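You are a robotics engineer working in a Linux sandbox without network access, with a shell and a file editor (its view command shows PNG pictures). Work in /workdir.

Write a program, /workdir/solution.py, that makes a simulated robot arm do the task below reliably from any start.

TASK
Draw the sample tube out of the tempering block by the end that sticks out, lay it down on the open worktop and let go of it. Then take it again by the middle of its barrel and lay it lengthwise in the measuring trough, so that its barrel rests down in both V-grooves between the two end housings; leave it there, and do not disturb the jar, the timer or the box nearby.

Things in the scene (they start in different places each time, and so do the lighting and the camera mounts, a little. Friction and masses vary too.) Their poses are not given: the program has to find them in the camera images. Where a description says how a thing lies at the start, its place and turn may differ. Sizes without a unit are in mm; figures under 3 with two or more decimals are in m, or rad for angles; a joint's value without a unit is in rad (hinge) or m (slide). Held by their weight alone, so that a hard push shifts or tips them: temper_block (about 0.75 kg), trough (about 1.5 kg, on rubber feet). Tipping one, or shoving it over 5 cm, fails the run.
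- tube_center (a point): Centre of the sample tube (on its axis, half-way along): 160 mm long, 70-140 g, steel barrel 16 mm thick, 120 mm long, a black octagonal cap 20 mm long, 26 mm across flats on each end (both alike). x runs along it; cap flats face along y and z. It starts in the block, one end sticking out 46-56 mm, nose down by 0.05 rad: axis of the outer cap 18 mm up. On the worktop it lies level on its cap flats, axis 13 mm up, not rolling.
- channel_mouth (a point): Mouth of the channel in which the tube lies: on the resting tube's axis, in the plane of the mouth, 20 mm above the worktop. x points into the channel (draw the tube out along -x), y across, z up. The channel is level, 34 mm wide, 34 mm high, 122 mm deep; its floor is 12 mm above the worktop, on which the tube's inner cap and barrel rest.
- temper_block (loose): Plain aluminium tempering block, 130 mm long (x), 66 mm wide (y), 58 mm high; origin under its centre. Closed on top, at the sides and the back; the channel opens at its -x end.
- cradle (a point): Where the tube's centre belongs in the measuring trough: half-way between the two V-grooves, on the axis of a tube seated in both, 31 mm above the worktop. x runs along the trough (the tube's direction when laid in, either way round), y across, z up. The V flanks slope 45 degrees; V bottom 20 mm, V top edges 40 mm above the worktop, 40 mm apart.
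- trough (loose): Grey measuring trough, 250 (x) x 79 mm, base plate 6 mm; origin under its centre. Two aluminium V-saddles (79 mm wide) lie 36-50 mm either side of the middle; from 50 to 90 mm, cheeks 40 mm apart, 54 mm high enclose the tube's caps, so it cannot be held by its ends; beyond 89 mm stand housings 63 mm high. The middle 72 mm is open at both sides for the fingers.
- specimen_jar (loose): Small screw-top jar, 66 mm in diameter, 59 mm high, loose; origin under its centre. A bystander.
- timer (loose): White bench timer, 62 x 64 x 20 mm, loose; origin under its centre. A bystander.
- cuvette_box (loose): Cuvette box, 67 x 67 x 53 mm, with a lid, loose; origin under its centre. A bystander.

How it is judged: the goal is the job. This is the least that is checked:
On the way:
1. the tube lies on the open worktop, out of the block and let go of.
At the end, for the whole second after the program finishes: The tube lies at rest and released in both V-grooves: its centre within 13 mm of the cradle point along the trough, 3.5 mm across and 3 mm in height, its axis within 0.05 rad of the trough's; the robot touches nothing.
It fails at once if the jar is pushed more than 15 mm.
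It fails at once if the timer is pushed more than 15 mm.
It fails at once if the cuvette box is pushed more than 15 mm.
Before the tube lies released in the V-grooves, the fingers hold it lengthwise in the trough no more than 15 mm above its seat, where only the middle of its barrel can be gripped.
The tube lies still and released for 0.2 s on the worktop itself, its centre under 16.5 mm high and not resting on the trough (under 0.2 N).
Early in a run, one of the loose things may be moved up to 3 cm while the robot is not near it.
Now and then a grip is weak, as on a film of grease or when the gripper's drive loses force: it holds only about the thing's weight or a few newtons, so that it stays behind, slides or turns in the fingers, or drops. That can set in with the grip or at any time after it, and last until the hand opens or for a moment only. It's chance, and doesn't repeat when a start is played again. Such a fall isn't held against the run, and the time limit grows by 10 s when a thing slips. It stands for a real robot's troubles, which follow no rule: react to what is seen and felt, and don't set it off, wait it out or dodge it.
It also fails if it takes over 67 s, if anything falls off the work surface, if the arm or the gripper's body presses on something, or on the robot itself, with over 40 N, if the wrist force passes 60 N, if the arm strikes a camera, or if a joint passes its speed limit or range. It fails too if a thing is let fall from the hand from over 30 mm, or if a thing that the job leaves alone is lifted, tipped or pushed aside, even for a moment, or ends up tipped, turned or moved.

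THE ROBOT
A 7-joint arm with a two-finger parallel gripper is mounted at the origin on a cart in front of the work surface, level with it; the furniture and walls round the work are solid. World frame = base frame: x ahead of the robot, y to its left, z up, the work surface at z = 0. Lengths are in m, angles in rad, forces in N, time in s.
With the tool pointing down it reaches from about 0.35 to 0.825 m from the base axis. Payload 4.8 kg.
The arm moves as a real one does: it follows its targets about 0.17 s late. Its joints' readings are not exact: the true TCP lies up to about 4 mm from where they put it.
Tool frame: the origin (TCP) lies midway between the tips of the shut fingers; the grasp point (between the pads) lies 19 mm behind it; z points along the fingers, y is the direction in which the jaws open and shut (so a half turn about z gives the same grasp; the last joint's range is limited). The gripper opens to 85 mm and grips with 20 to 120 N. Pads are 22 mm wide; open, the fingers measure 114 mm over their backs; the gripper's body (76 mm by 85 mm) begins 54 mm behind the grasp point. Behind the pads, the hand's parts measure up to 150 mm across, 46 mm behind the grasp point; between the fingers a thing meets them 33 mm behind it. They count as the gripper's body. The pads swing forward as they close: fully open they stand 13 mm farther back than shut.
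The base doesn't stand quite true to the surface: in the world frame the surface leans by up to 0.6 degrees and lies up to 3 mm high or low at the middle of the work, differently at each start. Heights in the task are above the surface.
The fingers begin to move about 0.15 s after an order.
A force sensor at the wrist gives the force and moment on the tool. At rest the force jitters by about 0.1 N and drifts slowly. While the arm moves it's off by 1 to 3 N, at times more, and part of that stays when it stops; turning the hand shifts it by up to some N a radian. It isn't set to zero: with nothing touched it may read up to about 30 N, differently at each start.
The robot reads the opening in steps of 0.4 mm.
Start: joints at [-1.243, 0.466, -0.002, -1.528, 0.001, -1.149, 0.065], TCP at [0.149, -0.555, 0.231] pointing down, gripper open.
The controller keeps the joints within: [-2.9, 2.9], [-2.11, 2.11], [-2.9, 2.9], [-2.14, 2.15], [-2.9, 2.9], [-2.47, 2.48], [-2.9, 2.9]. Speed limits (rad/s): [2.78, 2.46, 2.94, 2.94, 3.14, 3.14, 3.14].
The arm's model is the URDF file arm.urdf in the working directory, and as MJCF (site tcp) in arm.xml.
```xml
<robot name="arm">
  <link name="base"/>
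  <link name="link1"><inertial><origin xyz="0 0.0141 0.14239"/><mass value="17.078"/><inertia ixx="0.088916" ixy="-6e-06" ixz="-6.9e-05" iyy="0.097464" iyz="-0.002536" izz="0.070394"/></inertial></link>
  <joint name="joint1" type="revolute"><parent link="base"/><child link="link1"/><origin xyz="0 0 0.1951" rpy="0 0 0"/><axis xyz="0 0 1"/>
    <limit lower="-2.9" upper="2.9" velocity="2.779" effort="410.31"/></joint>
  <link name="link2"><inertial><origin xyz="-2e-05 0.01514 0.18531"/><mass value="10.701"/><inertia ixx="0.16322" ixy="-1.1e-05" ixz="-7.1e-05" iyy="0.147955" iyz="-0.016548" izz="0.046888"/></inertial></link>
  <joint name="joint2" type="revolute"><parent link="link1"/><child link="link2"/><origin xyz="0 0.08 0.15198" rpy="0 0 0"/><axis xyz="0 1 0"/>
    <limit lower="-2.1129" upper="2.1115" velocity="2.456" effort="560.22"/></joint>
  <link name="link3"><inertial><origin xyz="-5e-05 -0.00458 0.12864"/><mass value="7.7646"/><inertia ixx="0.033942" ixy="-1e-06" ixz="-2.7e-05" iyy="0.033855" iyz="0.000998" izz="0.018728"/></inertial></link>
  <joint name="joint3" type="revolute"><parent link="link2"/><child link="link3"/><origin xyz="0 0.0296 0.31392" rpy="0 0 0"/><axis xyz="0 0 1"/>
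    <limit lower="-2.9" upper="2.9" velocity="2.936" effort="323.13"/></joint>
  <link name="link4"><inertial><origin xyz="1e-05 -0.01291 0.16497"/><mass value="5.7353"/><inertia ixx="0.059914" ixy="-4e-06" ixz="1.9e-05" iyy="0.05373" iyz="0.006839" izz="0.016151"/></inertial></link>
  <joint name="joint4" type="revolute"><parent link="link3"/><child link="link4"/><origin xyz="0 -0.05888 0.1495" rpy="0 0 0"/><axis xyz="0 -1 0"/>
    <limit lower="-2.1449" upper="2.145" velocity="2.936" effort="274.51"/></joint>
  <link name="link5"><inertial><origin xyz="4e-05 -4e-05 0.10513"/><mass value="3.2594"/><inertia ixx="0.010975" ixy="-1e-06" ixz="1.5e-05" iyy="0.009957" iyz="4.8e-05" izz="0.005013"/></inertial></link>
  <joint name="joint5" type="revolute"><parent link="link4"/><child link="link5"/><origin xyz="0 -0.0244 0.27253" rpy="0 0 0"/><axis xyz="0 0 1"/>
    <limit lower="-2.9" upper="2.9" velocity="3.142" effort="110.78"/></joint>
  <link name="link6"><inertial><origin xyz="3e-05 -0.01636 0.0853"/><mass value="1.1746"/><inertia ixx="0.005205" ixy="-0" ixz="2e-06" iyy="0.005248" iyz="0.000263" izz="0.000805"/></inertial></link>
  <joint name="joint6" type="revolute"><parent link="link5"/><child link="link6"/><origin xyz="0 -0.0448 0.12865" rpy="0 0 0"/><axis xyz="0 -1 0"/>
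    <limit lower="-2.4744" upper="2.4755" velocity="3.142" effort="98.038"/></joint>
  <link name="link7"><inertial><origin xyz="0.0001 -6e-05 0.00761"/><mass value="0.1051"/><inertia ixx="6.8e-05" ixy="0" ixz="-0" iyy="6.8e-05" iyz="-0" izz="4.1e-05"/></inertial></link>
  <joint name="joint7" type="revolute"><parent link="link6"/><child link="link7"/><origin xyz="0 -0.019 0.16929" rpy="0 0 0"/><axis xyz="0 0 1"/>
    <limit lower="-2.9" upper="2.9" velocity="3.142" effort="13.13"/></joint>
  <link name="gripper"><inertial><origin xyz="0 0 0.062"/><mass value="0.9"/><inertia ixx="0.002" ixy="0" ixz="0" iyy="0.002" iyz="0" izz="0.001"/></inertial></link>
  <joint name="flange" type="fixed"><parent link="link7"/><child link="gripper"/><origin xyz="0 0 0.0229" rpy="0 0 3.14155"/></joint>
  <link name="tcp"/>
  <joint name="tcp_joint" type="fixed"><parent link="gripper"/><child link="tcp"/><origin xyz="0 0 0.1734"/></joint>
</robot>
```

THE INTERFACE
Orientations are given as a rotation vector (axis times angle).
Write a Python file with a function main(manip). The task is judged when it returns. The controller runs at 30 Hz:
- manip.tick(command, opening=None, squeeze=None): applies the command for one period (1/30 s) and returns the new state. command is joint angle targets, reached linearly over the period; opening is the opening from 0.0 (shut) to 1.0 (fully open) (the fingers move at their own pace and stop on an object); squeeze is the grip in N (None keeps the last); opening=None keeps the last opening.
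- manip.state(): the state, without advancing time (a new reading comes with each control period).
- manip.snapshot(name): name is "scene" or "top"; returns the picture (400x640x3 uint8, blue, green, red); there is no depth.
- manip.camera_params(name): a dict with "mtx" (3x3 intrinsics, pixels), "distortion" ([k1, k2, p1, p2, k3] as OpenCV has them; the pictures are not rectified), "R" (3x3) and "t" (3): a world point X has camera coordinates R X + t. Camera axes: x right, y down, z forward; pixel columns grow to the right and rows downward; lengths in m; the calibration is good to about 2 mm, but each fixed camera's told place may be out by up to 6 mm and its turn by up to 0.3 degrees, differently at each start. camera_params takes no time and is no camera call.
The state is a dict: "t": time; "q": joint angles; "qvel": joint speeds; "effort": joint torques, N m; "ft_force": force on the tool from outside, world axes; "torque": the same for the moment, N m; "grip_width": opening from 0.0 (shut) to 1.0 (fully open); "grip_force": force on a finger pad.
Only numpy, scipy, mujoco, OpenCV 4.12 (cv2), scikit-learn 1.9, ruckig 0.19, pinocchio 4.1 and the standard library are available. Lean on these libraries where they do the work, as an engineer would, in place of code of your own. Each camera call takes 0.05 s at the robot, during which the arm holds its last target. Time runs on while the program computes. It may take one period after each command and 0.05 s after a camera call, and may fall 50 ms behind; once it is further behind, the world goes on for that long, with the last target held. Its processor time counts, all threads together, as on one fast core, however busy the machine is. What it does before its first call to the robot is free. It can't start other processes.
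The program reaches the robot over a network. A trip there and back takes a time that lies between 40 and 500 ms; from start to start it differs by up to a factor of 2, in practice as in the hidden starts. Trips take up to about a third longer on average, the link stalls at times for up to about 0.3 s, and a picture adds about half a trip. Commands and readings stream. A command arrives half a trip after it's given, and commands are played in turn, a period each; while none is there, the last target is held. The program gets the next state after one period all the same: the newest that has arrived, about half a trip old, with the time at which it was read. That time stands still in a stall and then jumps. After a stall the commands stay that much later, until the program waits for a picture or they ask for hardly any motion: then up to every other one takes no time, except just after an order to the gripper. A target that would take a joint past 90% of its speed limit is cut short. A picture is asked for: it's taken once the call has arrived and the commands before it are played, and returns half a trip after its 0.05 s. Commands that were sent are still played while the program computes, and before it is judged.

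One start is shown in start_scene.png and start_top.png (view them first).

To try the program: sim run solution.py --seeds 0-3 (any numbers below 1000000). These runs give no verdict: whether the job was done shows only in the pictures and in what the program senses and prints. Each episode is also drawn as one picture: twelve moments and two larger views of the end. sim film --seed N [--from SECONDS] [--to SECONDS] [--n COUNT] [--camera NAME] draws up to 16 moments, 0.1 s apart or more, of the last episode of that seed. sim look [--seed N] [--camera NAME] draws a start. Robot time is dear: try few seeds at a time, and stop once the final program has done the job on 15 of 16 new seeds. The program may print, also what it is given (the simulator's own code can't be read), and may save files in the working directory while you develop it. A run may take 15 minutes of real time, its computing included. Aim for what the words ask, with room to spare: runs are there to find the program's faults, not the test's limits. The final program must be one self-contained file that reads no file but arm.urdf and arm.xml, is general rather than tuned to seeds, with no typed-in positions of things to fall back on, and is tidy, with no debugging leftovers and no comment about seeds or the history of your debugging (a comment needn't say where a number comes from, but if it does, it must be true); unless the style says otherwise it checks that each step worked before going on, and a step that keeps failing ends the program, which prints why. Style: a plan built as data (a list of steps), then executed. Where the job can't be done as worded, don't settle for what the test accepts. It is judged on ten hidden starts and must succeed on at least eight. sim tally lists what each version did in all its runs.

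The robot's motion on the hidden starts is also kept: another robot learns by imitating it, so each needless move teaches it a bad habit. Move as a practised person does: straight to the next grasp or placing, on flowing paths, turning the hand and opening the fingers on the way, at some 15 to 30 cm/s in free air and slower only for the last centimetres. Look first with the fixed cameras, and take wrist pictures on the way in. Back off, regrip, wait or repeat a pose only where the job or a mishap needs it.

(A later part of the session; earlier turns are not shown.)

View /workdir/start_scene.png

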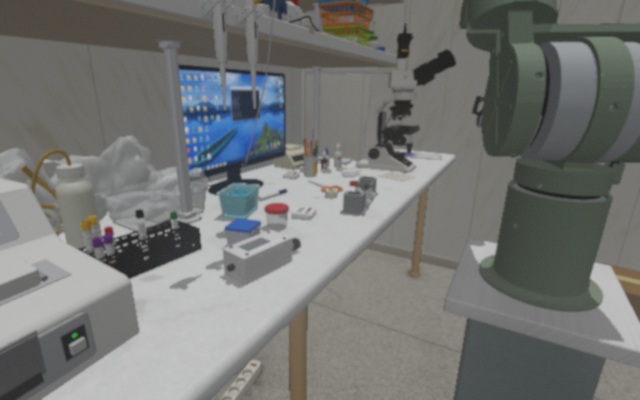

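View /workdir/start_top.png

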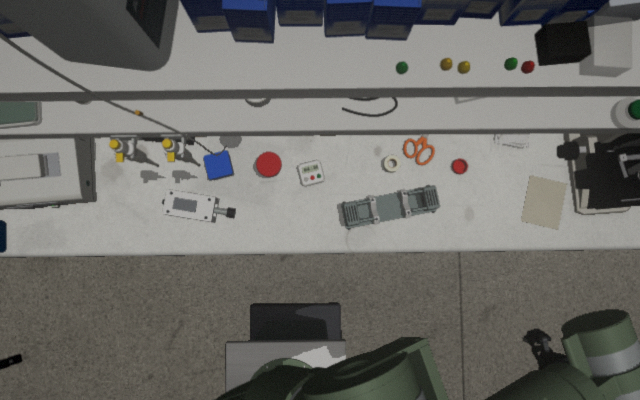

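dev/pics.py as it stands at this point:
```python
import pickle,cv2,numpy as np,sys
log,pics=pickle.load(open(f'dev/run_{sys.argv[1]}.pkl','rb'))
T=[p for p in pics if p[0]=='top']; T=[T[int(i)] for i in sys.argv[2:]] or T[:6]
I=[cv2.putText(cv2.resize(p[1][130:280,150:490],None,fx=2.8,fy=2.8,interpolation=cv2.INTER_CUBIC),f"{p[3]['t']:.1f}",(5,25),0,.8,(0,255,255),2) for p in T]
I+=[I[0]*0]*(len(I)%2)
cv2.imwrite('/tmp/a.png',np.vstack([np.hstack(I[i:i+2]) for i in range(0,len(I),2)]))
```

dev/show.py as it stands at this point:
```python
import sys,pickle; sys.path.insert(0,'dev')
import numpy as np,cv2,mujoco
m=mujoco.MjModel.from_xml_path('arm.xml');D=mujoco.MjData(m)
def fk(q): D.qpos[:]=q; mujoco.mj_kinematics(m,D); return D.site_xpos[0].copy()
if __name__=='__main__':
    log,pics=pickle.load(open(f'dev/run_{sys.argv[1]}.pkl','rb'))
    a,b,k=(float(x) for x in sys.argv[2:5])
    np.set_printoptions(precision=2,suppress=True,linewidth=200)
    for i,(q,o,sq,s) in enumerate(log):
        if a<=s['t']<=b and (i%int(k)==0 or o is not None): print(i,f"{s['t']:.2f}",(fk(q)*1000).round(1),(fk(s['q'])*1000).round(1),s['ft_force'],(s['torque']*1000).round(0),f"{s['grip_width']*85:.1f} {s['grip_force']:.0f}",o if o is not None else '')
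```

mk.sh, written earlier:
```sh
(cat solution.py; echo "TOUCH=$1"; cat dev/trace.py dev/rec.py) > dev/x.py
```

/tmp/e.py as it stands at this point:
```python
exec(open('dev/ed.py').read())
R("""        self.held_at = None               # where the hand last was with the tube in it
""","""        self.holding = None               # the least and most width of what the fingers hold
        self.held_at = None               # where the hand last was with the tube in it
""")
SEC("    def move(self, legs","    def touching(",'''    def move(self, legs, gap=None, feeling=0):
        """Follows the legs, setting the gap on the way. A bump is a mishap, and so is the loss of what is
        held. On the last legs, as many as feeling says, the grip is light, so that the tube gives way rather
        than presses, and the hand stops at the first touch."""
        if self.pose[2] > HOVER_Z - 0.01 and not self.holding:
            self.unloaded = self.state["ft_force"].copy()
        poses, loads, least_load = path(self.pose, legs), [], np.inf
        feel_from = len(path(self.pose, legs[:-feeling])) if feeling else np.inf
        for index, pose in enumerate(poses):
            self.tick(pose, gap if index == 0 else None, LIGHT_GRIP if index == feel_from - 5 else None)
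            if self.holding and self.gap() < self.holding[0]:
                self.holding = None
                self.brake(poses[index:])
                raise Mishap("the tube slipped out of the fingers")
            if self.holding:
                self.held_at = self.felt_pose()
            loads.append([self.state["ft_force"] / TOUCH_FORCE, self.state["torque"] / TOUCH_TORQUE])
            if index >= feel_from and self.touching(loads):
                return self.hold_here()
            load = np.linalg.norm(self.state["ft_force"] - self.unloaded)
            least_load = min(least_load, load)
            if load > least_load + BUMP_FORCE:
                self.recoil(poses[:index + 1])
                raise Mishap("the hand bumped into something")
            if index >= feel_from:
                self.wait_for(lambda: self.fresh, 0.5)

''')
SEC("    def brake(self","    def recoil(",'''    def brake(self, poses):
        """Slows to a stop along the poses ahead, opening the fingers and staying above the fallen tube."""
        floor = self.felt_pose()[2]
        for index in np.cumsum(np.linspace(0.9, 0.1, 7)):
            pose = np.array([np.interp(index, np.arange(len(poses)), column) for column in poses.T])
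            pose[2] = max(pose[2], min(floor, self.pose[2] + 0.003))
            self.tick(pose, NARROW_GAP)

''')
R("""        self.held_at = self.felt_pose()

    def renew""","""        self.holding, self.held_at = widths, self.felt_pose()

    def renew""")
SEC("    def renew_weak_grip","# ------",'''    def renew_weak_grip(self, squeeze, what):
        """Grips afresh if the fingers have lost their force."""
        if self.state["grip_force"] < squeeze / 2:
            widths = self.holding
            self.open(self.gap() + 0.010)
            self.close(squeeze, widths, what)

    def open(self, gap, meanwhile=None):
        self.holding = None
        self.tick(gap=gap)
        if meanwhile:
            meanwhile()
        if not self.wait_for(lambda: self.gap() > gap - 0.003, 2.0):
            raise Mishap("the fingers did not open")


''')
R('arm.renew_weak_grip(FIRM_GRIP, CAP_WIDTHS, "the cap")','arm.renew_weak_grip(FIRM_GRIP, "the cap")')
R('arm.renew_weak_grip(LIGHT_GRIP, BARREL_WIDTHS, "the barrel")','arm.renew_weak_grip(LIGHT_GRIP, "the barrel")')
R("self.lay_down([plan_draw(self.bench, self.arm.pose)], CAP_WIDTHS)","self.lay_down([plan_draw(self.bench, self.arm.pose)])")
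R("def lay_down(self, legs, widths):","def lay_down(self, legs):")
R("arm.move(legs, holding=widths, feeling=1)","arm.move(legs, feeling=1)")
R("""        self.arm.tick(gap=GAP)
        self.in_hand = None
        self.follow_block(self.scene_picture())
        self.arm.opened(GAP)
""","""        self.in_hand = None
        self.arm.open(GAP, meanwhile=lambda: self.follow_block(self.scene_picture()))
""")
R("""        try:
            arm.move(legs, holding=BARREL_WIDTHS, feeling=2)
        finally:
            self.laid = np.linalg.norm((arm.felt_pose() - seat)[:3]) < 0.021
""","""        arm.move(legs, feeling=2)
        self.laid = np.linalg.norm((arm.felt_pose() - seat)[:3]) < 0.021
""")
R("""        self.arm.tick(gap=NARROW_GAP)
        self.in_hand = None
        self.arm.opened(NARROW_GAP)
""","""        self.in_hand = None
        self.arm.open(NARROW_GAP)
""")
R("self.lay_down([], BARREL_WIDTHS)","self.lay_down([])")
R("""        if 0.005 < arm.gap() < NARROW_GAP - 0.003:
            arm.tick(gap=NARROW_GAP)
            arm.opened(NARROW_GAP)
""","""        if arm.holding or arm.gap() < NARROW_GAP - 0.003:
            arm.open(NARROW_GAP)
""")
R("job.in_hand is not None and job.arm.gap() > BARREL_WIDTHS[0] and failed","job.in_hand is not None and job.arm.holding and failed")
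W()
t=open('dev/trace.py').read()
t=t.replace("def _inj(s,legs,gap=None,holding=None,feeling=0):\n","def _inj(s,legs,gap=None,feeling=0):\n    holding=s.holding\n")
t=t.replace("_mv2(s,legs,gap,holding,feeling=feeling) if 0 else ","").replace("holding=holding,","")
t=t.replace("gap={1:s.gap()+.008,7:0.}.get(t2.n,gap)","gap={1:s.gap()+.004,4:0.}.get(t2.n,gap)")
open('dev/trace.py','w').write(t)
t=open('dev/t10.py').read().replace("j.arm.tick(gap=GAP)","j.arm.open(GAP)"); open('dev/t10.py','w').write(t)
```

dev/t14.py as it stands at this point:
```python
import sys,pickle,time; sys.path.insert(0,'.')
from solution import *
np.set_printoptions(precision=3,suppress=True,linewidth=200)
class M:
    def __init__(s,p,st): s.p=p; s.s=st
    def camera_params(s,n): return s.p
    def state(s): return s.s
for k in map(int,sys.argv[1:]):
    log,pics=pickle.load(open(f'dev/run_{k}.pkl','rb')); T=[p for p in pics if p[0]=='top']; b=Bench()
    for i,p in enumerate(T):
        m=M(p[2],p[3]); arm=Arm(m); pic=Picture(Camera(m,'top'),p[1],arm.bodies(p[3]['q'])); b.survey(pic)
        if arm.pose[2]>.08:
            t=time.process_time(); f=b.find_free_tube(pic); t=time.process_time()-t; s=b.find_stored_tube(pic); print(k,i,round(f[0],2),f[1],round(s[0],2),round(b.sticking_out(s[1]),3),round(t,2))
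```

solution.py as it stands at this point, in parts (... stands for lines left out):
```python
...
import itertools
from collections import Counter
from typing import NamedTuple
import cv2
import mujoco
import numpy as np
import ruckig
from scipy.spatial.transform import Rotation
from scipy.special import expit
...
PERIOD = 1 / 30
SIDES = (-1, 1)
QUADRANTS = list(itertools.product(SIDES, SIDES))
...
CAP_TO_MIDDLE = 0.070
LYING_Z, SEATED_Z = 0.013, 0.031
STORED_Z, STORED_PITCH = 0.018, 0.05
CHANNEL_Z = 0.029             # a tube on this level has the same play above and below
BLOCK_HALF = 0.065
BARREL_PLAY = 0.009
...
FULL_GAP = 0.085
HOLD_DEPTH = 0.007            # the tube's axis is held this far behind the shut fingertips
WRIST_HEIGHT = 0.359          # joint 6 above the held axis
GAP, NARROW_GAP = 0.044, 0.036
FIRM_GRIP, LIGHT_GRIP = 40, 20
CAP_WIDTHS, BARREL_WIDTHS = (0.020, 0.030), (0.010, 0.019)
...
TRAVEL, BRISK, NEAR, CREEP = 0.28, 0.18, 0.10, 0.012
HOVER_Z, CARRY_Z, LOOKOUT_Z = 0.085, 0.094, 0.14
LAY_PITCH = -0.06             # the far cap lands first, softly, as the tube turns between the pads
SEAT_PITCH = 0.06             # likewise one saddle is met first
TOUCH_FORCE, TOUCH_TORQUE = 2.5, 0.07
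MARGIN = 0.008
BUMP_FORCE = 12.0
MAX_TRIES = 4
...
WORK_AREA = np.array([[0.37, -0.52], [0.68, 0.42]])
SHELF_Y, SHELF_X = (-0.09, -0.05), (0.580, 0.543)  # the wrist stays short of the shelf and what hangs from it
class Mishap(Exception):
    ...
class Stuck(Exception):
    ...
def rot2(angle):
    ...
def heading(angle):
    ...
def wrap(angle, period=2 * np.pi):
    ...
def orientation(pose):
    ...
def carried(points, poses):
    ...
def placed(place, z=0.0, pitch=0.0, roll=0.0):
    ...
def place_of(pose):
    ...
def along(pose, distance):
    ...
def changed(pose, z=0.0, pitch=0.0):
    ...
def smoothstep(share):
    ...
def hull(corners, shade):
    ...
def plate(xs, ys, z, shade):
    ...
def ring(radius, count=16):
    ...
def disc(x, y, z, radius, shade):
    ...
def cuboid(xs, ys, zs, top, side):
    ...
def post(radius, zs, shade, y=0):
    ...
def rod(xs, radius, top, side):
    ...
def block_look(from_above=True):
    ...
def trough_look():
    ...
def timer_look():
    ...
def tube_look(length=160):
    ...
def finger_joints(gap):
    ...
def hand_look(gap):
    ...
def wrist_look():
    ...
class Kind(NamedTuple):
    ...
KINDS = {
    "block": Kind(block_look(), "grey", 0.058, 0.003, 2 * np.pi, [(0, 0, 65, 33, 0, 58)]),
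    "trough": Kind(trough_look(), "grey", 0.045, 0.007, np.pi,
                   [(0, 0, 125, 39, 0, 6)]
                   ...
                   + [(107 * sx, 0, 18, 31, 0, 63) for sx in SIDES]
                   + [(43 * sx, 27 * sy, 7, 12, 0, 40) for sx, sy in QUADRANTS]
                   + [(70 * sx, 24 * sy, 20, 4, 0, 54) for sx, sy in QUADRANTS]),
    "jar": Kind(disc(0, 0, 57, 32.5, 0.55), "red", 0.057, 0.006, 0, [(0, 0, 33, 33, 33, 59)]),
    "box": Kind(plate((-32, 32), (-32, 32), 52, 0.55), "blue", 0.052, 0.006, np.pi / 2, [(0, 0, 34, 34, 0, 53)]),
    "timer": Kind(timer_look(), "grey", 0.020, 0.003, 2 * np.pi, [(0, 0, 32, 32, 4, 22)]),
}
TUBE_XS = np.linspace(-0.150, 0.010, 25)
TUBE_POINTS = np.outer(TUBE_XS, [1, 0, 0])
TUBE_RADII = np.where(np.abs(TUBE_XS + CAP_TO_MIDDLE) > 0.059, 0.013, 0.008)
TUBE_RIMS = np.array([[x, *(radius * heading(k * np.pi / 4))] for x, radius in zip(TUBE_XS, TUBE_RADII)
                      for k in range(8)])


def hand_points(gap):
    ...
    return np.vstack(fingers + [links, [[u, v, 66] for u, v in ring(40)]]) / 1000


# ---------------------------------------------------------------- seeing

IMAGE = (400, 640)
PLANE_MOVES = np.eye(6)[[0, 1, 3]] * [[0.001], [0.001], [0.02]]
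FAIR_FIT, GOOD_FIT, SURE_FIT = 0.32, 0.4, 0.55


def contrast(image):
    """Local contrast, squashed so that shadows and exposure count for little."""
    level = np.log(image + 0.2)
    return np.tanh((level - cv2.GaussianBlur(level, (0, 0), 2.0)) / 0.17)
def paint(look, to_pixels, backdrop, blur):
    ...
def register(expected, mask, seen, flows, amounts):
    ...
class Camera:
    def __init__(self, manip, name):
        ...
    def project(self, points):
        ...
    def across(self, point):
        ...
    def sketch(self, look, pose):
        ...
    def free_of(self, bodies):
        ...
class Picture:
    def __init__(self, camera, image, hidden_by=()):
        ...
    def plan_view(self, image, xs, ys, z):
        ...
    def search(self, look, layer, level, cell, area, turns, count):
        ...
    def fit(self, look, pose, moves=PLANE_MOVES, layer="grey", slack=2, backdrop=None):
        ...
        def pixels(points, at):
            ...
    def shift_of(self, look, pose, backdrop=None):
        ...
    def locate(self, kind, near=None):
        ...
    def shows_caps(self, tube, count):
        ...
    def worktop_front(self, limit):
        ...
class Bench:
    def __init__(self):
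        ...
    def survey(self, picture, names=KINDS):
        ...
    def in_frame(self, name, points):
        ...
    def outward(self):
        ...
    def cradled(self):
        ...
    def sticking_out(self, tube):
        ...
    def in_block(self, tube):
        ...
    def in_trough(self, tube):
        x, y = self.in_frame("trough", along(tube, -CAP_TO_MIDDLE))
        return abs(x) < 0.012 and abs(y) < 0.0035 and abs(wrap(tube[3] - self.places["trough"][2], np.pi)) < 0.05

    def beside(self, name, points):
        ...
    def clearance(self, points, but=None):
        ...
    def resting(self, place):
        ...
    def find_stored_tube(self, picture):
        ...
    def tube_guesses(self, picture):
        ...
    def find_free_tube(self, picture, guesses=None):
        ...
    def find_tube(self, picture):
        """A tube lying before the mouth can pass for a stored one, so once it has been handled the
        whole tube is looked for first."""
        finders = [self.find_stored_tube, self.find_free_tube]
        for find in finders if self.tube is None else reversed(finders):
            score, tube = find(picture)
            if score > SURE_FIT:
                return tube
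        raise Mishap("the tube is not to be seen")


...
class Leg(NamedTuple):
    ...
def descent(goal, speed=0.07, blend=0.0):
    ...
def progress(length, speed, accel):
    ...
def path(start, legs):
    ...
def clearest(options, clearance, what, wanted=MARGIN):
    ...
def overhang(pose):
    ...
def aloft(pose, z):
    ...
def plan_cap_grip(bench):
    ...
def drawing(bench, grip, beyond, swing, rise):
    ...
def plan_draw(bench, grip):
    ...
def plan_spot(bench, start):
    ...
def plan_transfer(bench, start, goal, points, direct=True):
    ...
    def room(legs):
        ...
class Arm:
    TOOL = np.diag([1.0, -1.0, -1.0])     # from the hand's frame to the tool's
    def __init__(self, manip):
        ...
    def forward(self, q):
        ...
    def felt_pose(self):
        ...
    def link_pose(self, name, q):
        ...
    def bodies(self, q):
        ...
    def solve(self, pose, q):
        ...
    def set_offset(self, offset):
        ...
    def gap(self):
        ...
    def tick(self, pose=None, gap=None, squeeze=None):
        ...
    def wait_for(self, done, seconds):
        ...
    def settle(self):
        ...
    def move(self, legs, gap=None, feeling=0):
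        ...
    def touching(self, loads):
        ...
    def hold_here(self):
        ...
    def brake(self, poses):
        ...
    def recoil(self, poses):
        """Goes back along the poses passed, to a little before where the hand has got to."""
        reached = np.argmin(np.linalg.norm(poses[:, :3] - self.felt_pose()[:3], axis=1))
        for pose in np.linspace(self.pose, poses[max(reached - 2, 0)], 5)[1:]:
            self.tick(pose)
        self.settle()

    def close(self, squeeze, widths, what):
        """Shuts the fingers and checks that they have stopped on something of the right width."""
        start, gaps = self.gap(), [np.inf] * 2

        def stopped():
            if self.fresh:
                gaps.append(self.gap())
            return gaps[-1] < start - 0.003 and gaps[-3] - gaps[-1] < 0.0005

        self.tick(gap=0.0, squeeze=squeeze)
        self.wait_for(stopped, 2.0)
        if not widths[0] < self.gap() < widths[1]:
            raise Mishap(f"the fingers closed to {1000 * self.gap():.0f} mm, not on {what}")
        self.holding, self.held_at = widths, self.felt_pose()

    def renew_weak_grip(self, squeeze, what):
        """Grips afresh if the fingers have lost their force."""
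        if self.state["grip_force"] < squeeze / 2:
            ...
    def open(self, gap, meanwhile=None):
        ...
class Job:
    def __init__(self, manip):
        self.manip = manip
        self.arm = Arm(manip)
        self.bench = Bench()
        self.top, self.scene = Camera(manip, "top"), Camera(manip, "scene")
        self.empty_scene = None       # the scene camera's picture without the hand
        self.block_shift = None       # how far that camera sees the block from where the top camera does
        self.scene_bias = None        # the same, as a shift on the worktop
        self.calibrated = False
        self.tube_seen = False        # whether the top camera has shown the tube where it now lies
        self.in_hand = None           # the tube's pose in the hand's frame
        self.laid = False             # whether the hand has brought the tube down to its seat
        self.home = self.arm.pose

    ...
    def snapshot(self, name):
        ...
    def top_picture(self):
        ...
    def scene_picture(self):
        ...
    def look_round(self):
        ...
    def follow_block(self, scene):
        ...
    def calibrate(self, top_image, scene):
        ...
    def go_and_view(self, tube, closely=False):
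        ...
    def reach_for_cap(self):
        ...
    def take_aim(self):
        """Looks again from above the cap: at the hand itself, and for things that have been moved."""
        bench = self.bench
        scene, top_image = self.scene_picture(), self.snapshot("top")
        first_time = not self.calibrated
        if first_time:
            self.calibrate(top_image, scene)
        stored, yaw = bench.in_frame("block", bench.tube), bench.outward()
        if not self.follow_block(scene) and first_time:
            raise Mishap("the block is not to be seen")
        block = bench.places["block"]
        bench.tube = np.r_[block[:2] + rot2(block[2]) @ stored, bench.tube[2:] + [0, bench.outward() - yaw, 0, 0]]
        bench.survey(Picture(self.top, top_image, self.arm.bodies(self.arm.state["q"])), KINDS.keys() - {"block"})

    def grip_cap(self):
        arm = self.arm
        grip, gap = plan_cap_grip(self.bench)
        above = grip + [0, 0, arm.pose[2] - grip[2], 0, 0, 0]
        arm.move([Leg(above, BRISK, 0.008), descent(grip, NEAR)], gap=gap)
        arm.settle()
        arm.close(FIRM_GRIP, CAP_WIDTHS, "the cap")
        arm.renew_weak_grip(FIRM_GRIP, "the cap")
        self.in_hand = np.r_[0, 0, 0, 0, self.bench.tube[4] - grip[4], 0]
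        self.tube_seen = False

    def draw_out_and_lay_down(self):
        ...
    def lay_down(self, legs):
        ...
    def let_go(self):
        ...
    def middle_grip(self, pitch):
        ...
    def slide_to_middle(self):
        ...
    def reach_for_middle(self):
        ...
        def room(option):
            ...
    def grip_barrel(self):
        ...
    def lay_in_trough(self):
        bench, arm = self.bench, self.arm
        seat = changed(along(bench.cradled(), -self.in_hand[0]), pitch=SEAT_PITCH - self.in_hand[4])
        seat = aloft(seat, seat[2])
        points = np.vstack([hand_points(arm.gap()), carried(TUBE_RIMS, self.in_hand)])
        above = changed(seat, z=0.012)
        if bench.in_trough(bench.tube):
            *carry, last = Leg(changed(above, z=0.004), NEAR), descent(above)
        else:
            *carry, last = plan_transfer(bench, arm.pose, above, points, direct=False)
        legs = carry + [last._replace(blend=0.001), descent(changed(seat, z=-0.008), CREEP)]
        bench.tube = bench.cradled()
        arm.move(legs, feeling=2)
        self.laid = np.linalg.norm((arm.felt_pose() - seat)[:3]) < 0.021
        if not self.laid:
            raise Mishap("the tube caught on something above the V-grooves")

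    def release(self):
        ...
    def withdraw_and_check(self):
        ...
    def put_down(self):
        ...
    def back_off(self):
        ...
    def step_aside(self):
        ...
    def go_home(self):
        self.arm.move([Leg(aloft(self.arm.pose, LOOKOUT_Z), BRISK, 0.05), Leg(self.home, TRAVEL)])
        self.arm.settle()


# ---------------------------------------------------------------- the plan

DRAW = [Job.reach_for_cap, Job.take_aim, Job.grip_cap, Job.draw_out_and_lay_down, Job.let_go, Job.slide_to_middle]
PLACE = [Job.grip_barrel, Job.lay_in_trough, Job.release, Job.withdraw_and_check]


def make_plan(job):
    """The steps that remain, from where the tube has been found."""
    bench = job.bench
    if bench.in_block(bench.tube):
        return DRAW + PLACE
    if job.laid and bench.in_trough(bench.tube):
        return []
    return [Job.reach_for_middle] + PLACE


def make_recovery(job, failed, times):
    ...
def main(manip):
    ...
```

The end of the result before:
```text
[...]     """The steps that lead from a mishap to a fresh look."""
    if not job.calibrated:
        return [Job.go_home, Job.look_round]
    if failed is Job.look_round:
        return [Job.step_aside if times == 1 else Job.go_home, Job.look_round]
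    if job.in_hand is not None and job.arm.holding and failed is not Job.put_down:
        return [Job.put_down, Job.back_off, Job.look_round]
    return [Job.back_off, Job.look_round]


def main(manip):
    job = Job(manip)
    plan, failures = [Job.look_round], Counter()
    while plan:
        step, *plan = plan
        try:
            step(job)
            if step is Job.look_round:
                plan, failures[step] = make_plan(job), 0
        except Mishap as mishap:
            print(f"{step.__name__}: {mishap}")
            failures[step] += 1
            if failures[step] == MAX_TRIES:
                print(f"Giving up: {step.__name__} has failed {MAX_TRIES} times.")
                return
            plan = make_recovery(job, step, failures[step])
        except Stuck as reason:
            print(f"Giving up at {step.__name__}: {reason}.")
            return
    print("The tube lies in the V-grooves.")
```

```bash
cd /workdir && sh dev/mk.sh 0 "{BARREL_WIDTHS:-0.08}" && sim run dev/x.py --seeds 25
```

```text
seed 25: ran (22.43 s, 0.66 s of it while the program computed)
  peaks (forces smoothed over 0.04 s; joint_speed as a share of its limit): {'wrist_N': 12.83, 'joint_speed': 0.34}
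  printed:
       shift 0.75 [ 3.4 -3.2]
       fit calibrate 0.47 [-2.7  0.1  0.   0. ]
       shift 0.81 [ 7.4 -2.1]
       offset [ 3.1  0.2 -1.7]
       touch t=8.2 cmd 21.9
       fit grip_barrel 0.80 [ 1.1 -0.3  0.   0. ]
       offset [ 2.   0.3 -1.7]
       moved trough [ 15.7 -12.7  -0.6]
       INJECT 12.2
    lay_in_trough: the tube slipped out of the fingers
       free tube 0.58 [  476.8  -412.9    31.  -1318.5     0.      0. ] [ 0.2 -2.1]
       fit grip_barrel 0.00 [0. 0. 0. 0.]
       touch t=18.7 cmd 46.9
       free tube 0.63 [  477.   -411.3    31.  -1309.5     0.      0. ] [ 1.8 -2.2]
    The tube lies in the V-grooves.
       end t=21.0
       WEAK 12.4-12.5
    saved 16
seed 25 drawn, picture: /workdir/pics/film_18_25.png
1 run
```

```bash
cd /workdir && python dev/pics.py 16; python dev/show.py 16 17.6 19.3 2; sim film --seed 25 --from 1.0 --to 6.5 --n 12 --camera top
```

View /tmp/a.png

```text
478 17.65 [ 461.5 -344.8   22.3] [ 461.8 -345.1   22.9] [ 0.53 -7.51  0.52] [183.  43. 107.] 44.2 0 
480 17.72 [ 461.5 -344.8   22.3] [ 461.8 -345.    22.8] [ 0.64 -7.45  0.43] [185.  43. 107.] 41.6 0 
482 17.78 [ 461.5 -344.8   22.3] [ 461.8 -345.    22.8] [ 0.63 -7.53  0.4 ] [184.  46. 110.] 31.9 0 
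484 17.85 [ 461.5 -344.8   22.3] [ 461.6 -345.    22.8] [-7.47 -8.84  3.54] [-132. 1469.  143.] 22.3 4 
486 17.92 [ 461.5 -344.8   22.3] [ 461.6 -345.    22.7] [-1.94 -8.18  2.66] [ 87. 426. 120.] 14.9 23 
488 17.98 [ 461.5 -344.8   22.3] [ 461.6 -344.9   22.7] [-1.91 -8.69  2.82] [-25. 493. 117.] 14.9 23 
490 18.19 [ 461.5 -344.8   22.6] [ 461.6 -344.9   22.7] [-1.94 -8.63  2.9 ] [-13. 479. 114.] 14.9 23 
492 18.26 [ 461.3 -344.8   24.2] [ 461.6 -344.9   22.7] [-1.99 -8.57  2.82] [-10. 483. 125.] 14.9 23 
494 18.32 [ 460.9 -344.9   27.9] [ 461.6 -344.9   22.7] [-1.73 -8.59  2.94] [-10. 493.  94.] 14.9 23 
496 18.39 [ 460.4 -345.1   32.4] [ 461.7 -344.5   22.7] [ -8.6  -12.95   9.32] [-756. 1693.   81.] 14.9 23 
498 18.45 [ 459.9 -345.2   36.2] [ 460.5 -342.    22.4] [-1.94 -9.12  2.27] [-170.  473.   71.] 14.9 23 
500 18.52 [ 459.7 -345.2   38. ] [ 457.6 -337.2   22.9] [ 0.25 -6.54 -1.79] [252.  91. 115.] 14.9 22 
502 18.59 [ 459.6 -345.2   38.3] [ 457.3 -336.7   25.7] [-0.07 -6.88 -0.93] [214.  53. 110.] 14.9 22 
504 18.66 [ 459.6 -345.2   38.3] [ 458.  -338.5   29. ] [ 0.28 -8.09 -1.15] [140.  46. 106.] 14.9 22 
506 18.72 [ 459.6 -345.2   38.3] [ 458.8 -340.6   31.6] [ 0.7  -8.3  -1.16] [107.  45. 110.] 14.9 22 0.4235294117647058
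508 18.79 [ 459.6 -345.2   38.3] [ 459.2 -342.6   33.6] [ 0.88 -8.16 -0.77] [ 88.  31. 113.] 14.9 22 
510 18.86 [ 459.6 -345.2   38.3] [ 459.  -343.2   34.6] [ 1.01 -7.45 -0.59] [112.  50. 112.] 14.9 22 
512 18.93 [ 459.6 -345.2   38.3] [ 458.8 -343.2   35.4] [ 0.42 -7.58  0.28] [128.  55. 115.] 17.4 0 
514 18.99 [ 459.6 -345.2   38.3] [ 459.  -343.3   36.3] [ 0.71 -7.33  0.35] [143.  47. 105.] 27.1 0 
516 19.06 [ 459.6 -345.2   38.3] [ 459.5 -343.7   37.2] [ 0.37 -7.75  0.79] [140.  44. 118.] 35.6 0 
518 19.12 [ 459.6 -345.2   38.5] [ 459.9 -344.1   37.8] [ 0.1  -7.65  0.42] [133.  42. 108.] 36.0 0 
520 19.19 [ 459.6 -345.2   40.2] [ 460.2 -344.4   38.2] [ 0.66 -7.5   0.59] [125.  38. 109.] 36.0 0 
522 19.26 [ 459.6 -345.2   44.6] [ 460.2 -344.5   38.3] [ 0.53 -7.44  0.49] [128.  49. 112.] 36.0 0 
picture: /workdir/pics/part_4_25.png
```

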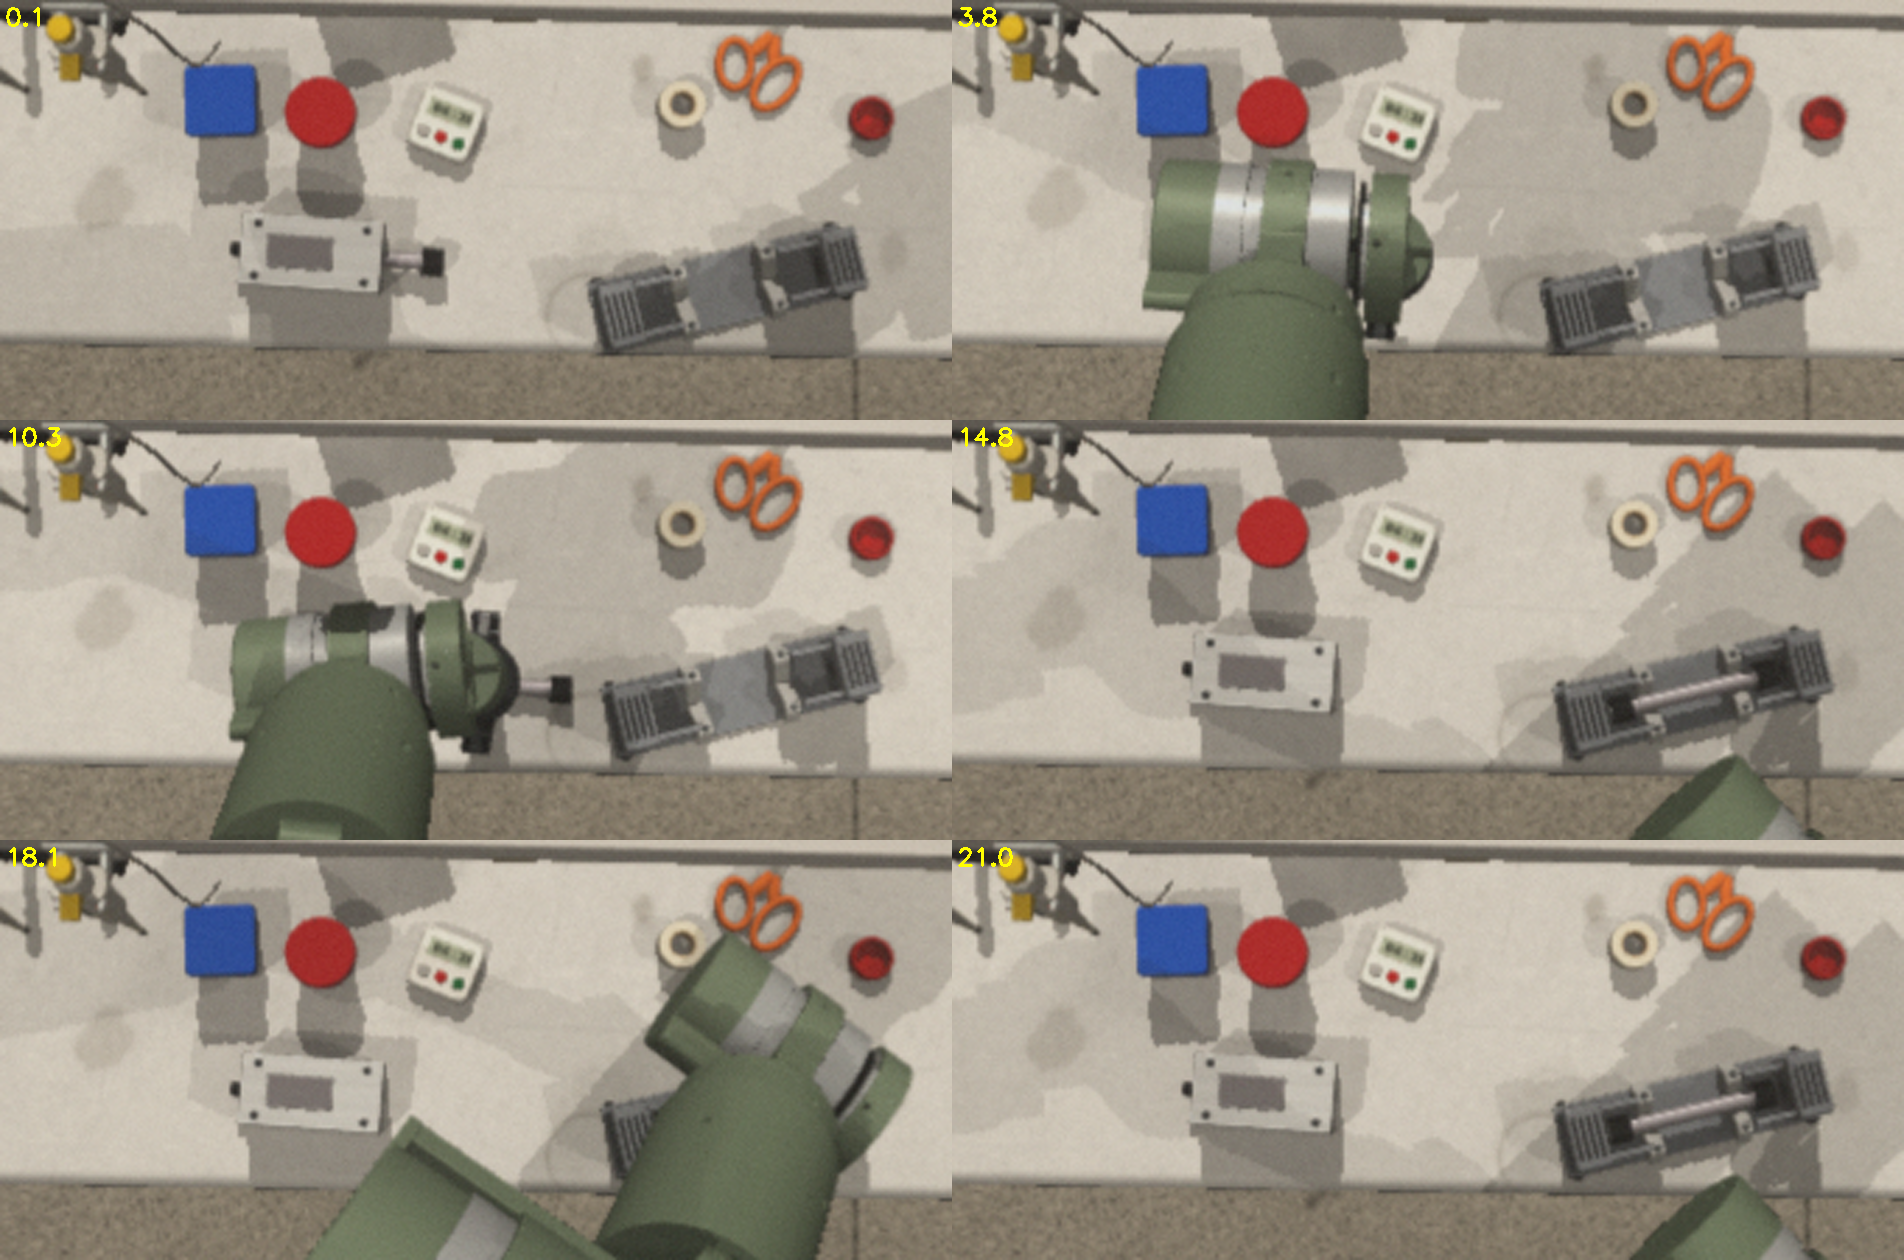

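View /workdir/pics/part_4_25.png

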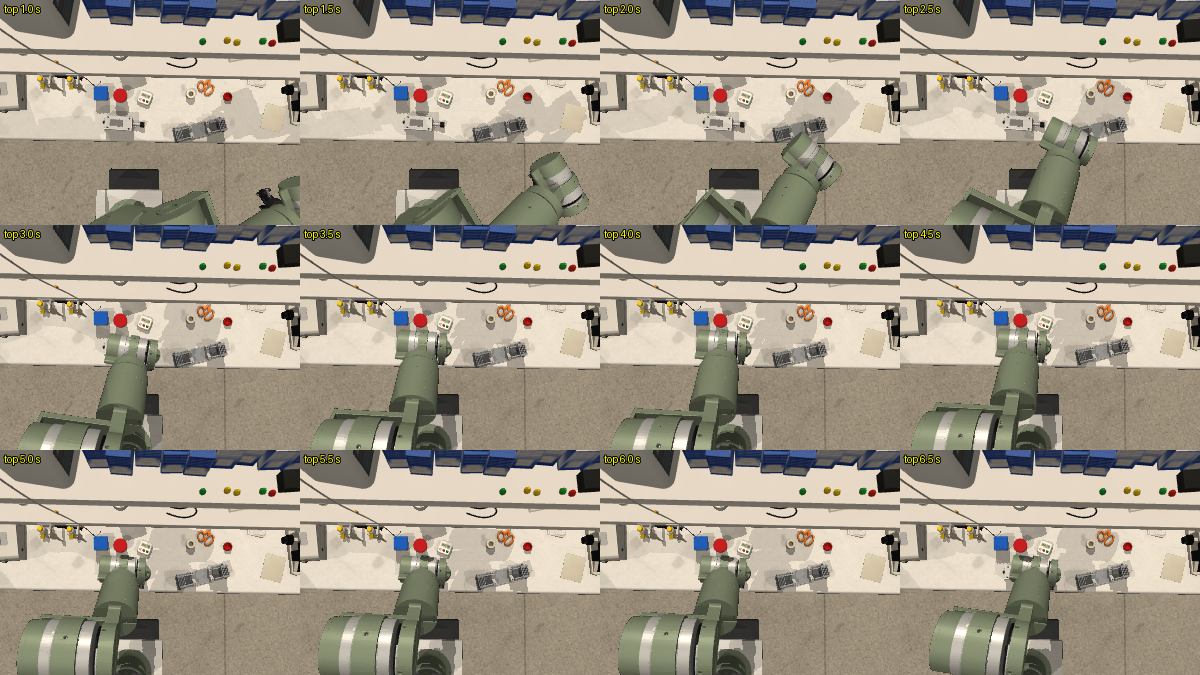

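```bash
cd /workdir && export OMP_NUM_THREADS=1 OPENBLAS_NUM_THREADS=1; cat > /tmp/e.py <<'E'
exec(open('dev/ed.py').read())
R("def close(self, squeeze, widths, what):","def close(self, squeeze, widths, what, meanwhile=None):")
R("""        self.tick(gap=0.0, squeeze=squeeze)
""","""        self.tick(gap=0.0, squeeze=squeeze)
        if meanwhile:
            meanwhile()
""")
R("""    def grip_cap(self):
""","""    def grip_cap(self):
        \"\"\"Grips, and meanwhile sees once more where the things along the tube's way stand.\"\"\"
""")
R("""arm.close(FIRM_GRIP, CAP_WIDTHS, "the cap")""","""arm.close(FIRM_GRIP, CAP_WIDTHS, "the cap", meanwhile=lambda: self.bench.survey(self.top_picture(), AROUND))""")
R("""KINDS.keys() - {"block"})""","AROUND)")
R("TUBE_XS = np.linspace","AROUND = [name for name in KINDS if name != \"block\"]\nTUBE_XS = np.linspace")
R("return abs(x) < 0.012 and abs(y) < 0.0035 and","return abs(x) < 0.011 and abs(y) < 0.005 and")
R("""        if bench.in_trough(bench.tube):
            *carry, last = Leg(changed(above, z=0.004), NEAR), descent(above)
        else:
            *carry, last = plan_transfer(bench, arm.pose, above, points, direct=False)
""","""        *carry, last = plan_transfer(bench, arm.pose, changed(seat, z=0.012), points, direct=False)
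""")
R("        above = changed(seat, z=0.012)\n","")
R("""        self.laid = np.linalg.norm((arm.felt_pose() - seat)[:3]) < 0.021
        if not self.laid:
""","""        if np.linalg.norm((arm.felt_pose() - seat)[:3]) > 0.021:
""")
R("""        self.in_hand = None
        self.arm.open(NARROW_GAP)
""","""        self.in_hand, self.laid = None, True
        self.arm.open(NARROW_GAP)
""")
R("# whether the hand has brought the tube down to its seat","# whether the hand has let go of the tube in its seat")
R("""    if job.laid and bench.in_trough(bench.tube):
        return []
""","""    if bench.in_trough(bench.tube):
        return [] if job.laid else RESEAT
""")
R("""Job.withdraw_and_check]

""","""Job.withdraw_and_check]
RESEAT = [Job.reach_for_middle, Job.grip_barrel, Job.release, Job.withdraw_and_check]    # it fell into the grooves

""")
R("""            if score > SURE_FIT:
                return tube""","""            if score > SURE_FIT:
                return tube""")
R("FAIR_FIT, GOOD_FIT, SURE_FIT = 0.32, 0.4, 0.55","FAIR_FIT, GOOD_FIT, SURE_FIT = 0.32, 0.4, 0.52")
W()
t=open('dev/t10.py').read().replace("j=Job(m);","j=Job(m); j.top_picture=lambda:None; j.bench.survey=lambda *a:None;"); open('dev/t10.py','w').write(t)
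E
python /tmp/e.py; python dev/t10.py 1 25; cat > dev/t19.py <<'E'
# scores of following things in every recorded top picture
import sys,pickle,time; sys.path.insert(0,'.')
from solution import *
np.set_printoptions(precision=1,suppress=True,linewidth=200)
class M:
    def __init__(s,p,st): s.p=p; s.s=st
    def camera_params(s,n): return s.p
    def state(s): return s.s
for k in map(int,sys.argv[1:]):
    log,pics=pickle.load(open(f'dev/run_{k}.pkl','rb')); T=[p for p in pics if p[0]=='top']; b=Bench()
    for i,p in enumerate(T[:4]):
        m=M(p[2],p[3]); arm=Arm(m); pic=Picture(Camera(m,'top'),p[1],arm.bodies(p[3]['q'])); o=[]; t=time.process_time()
        if i:
          for n in KINDS:
            s,pl=pic.locate(KINDS[n],b.places[n]); o.append(f"{n} {s:.2f} {np.linalg.norm((pl-b.places[n])[:2])*1e3:4.1f}/{(pl-b.places[n])[2]:5.2f}")
          print(k,i,' | '.join(o),round(time.process_time()-t,2))
        b.survey(pic)
E
python dev/t19.py 4 5 6 10 11 12 14 15 16
```

```text
1 T=15.4 cpu=0.78 q3=-0.25 q4=-2.082 v=1.13 shelf=34 pip=18 roll=0.02,0.06 grip:43(1) draw:24(1) lay:18(1) carry:17(1) carry:17(1) [ 0.5    0.001 -1.405] [ 0.322 -0.22 ]
25 T=14.0 cpu=0.54 q3=-0.04 q4=-2.043 v=1.13 shelf=41 pip=36 roll=0.00,0.00 grip:50(1) draw:13(1) lay:13(1) carry:10(1) carry:13(2) [ 0.469 -0.174 -1.616] [ 0.267 -0.337]
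4 1 block 0.00  0.0/ 0.00 | trough 0.73 19.6/-0.00 | jar 0.89  0.0/ 0.00 | box 0.81  0.1/ 0.00 | timer 0.81  0.0/ 0.00 0.14
4 2 block 0.00  0.0/ 0.00 | trough 0.73  0.0/ 0.00 | jar 0.89  0.1/ 0.00 | box 0.80  0.1/-0.00 | timer 0.81  0.0/-0.00 0.11
4 3 block 0.88  0.1/ 0.00 | trough 0.61  0.2/ 0.00 | jar 0.89  0.0/ 0.00 | box 0.81  0.0/-0.00 | timer 0.81  0.0/ 0.00 0.29
5 1 block 0.00  0.0/ 0.00 | trough 0.80 17.3/ 0.00 | jar 0.87  0.2/ 0.00 | box 0.88  0.1/-0.00 | timer 0.83  0.0/-0.00 0.15
5 2 block 0.00  0.0/ 0.00 | trough 0.79  0.0/ 0.00 | jar 0.87  0.0/ 0.00 | box 0.88  0.0/ 0.00 | timer 0.84  0.0/-0.00 0.11
5 3 block 0.86  0.0/ 0.00 | trough 0.64  0.2/ 0.00 | jar 0.87  0.0/ 0.00 | box 0.88  0.0/-0.00 | timer 0.84  0.0/ 0.00 0.26
6 1 block 0.00  0.0/ 0.00 | trough 0.73 17.9/ 0.00 | jar 0.81  0.1/ 0.00 | box 0.88  0.1/ 0.00 | timer 0.82  0.0/-0.00 0.12
6 2 block 0.00  0.0/ 0.00 | trough 0.73  0.1/-0.00 | jar 0.82  0.1/ 0.00 | box 0.88  0.1/-0.00 | timer 0.81  0.0/ 0.00 0.13
6 3 block 0.85  0.0/ 0.00 | trough 0.58  0.2/-0.00 | jar 0.82  0.1/ 0.00 | box 0.88  0.1/ 0.00 | timer 0.81  0.0/-0.00 0.3
10 1 block 0.00  0.0/ 0.00 | trough 0.82 15.9/-0.00 | jar 0.90  0.0/ 0.00 | box 0.93  0.3/-0.00 | timer 0.88  0.0/-0.00 0.13
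10 2 block 0.00  0.0/ 0.00 | trough 0.82  0.0/-0.00 | jar 0.91  0.1/ 0.00 | box 0.91  0.3/ 0.00 | timer 0.88  0.0/-0.00 0.15
10 3 block 0.78  0.1/-0.00 | trough 0.67  0.1/-0.00 | jar 0.90  0.1/ 0.00 | box 0.91  0.0/-0.00 | timer 0.88  0.0/ 0.00 0.28
11 1 block 0.00  0.0/ 0.00 | trough 0.73 21.9/ 0.00 | jar 0.86  0.1/ 0.00 | box 0.00  0.0/ 0.00 | timer 0.85  0.1/ 0.00 0.14
11 2 block 0.27 47.0/ 0.07 | trough 0.73  0.0/ 0.00 | jar 0.87  0.1/ 0.00 | box 0.84  1.1/-0.02 | timer 0.86  0.0/-0.00 0.21
11 3 block 0.26 28.6/-0.24 | trough 0.73  0.0/-0.00 | jar 0.86  0.5/ 0.00 | box 0.81  1.2/ 0.03 | timer 0.85  0.0/ 0.00 0.26
12 1 block 0.77  0.1/-0.00 | trough 0.72 17.6/ 0.00 | jar 0.93  0.3/ 0.00 | box 0.78  0.0/ 0.00 | timer 0.84  0.0/-0.00 0.15
12 2 block 0.00  0.0/ 0.00 | trough 0.72  0.0/-0.00 | jar 0.94  0.0/ 0.00 | box 0.79  0.1/-0.00 | timer 0.84  0.0/-0.00 0.12
12 3 block 0.78  0.1/ 0.00 | trough 0.74  0.7/ 0.01 | jar 0.00  0.0/ 0.00 | box 0.79  0.1/-0.00 | timer 0.85  1.2/ 0.03 0.11
14 1 block 0.00  0.0/ 0.00 | trough 0.81 29.7/ 0.00 | jar 0.87  0.1/ 0.00 | box 0.85  0.1/ 0.00 | timer 0.88  0.0/ 0.00 0.16
14 2 block 0.00  0.0/ 0.00 | trough 0.82  0.0/ 0.00 | jar 0.87  0.0/ 0.00 | box 0.84  0.0/-0.00 | timer 0.88  0.1/-0.00 0.16
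14 3 block 0.00  0.0/ 0.00 | trough 0.82  0.0/ 0.00 | jar 0.88  0.1/ 0.00 | box 0.84  0.0/ 0.00 | timer 0.88  0.1/ 0.00 0.16
15 1 block 0.00  0.0/ 0.00 | trough 0.81 15.8/ 0.00 | jar 0.93  0.1/ 0.00 | box 0.81  0.1/-0.00 | timer 0.84  0.0/ 0.00 0.18
15 2 block 0.83  1.0/-0.01 | trough 0.81  0.0/-0.00 | jar 0.00  0.0/ 0.00 | box 0.80  0.1/ 0.00 | timer 0.81  0.8/-0.01 0.19
16 1 block 0.00  0.0/ 0.00 | trough 0.72  0.0/-0.00 | jar 0.95  0.0/ 0.00 | box 0.95  0.0/ 0.00 | timer 0.86  0.1/-0.00 0.12
16 2 block 0.00  0.0/ 0.00 | trough 0.71 20.1/-0.00 | jar 0.95  0.0/ 0.00 | box 0.95  0.1/ 0.00 | timer 0.87  0.1/ 0.00 0.14
16 3 block 0.79  0.1/-0.00 | trough 0.60  0.1/ 0.00 | jar 0.95  0.1/ 0.00 | box 0.95  0.0/-0.00 | timer 0.85  0.1/ 0.00 0.23
```

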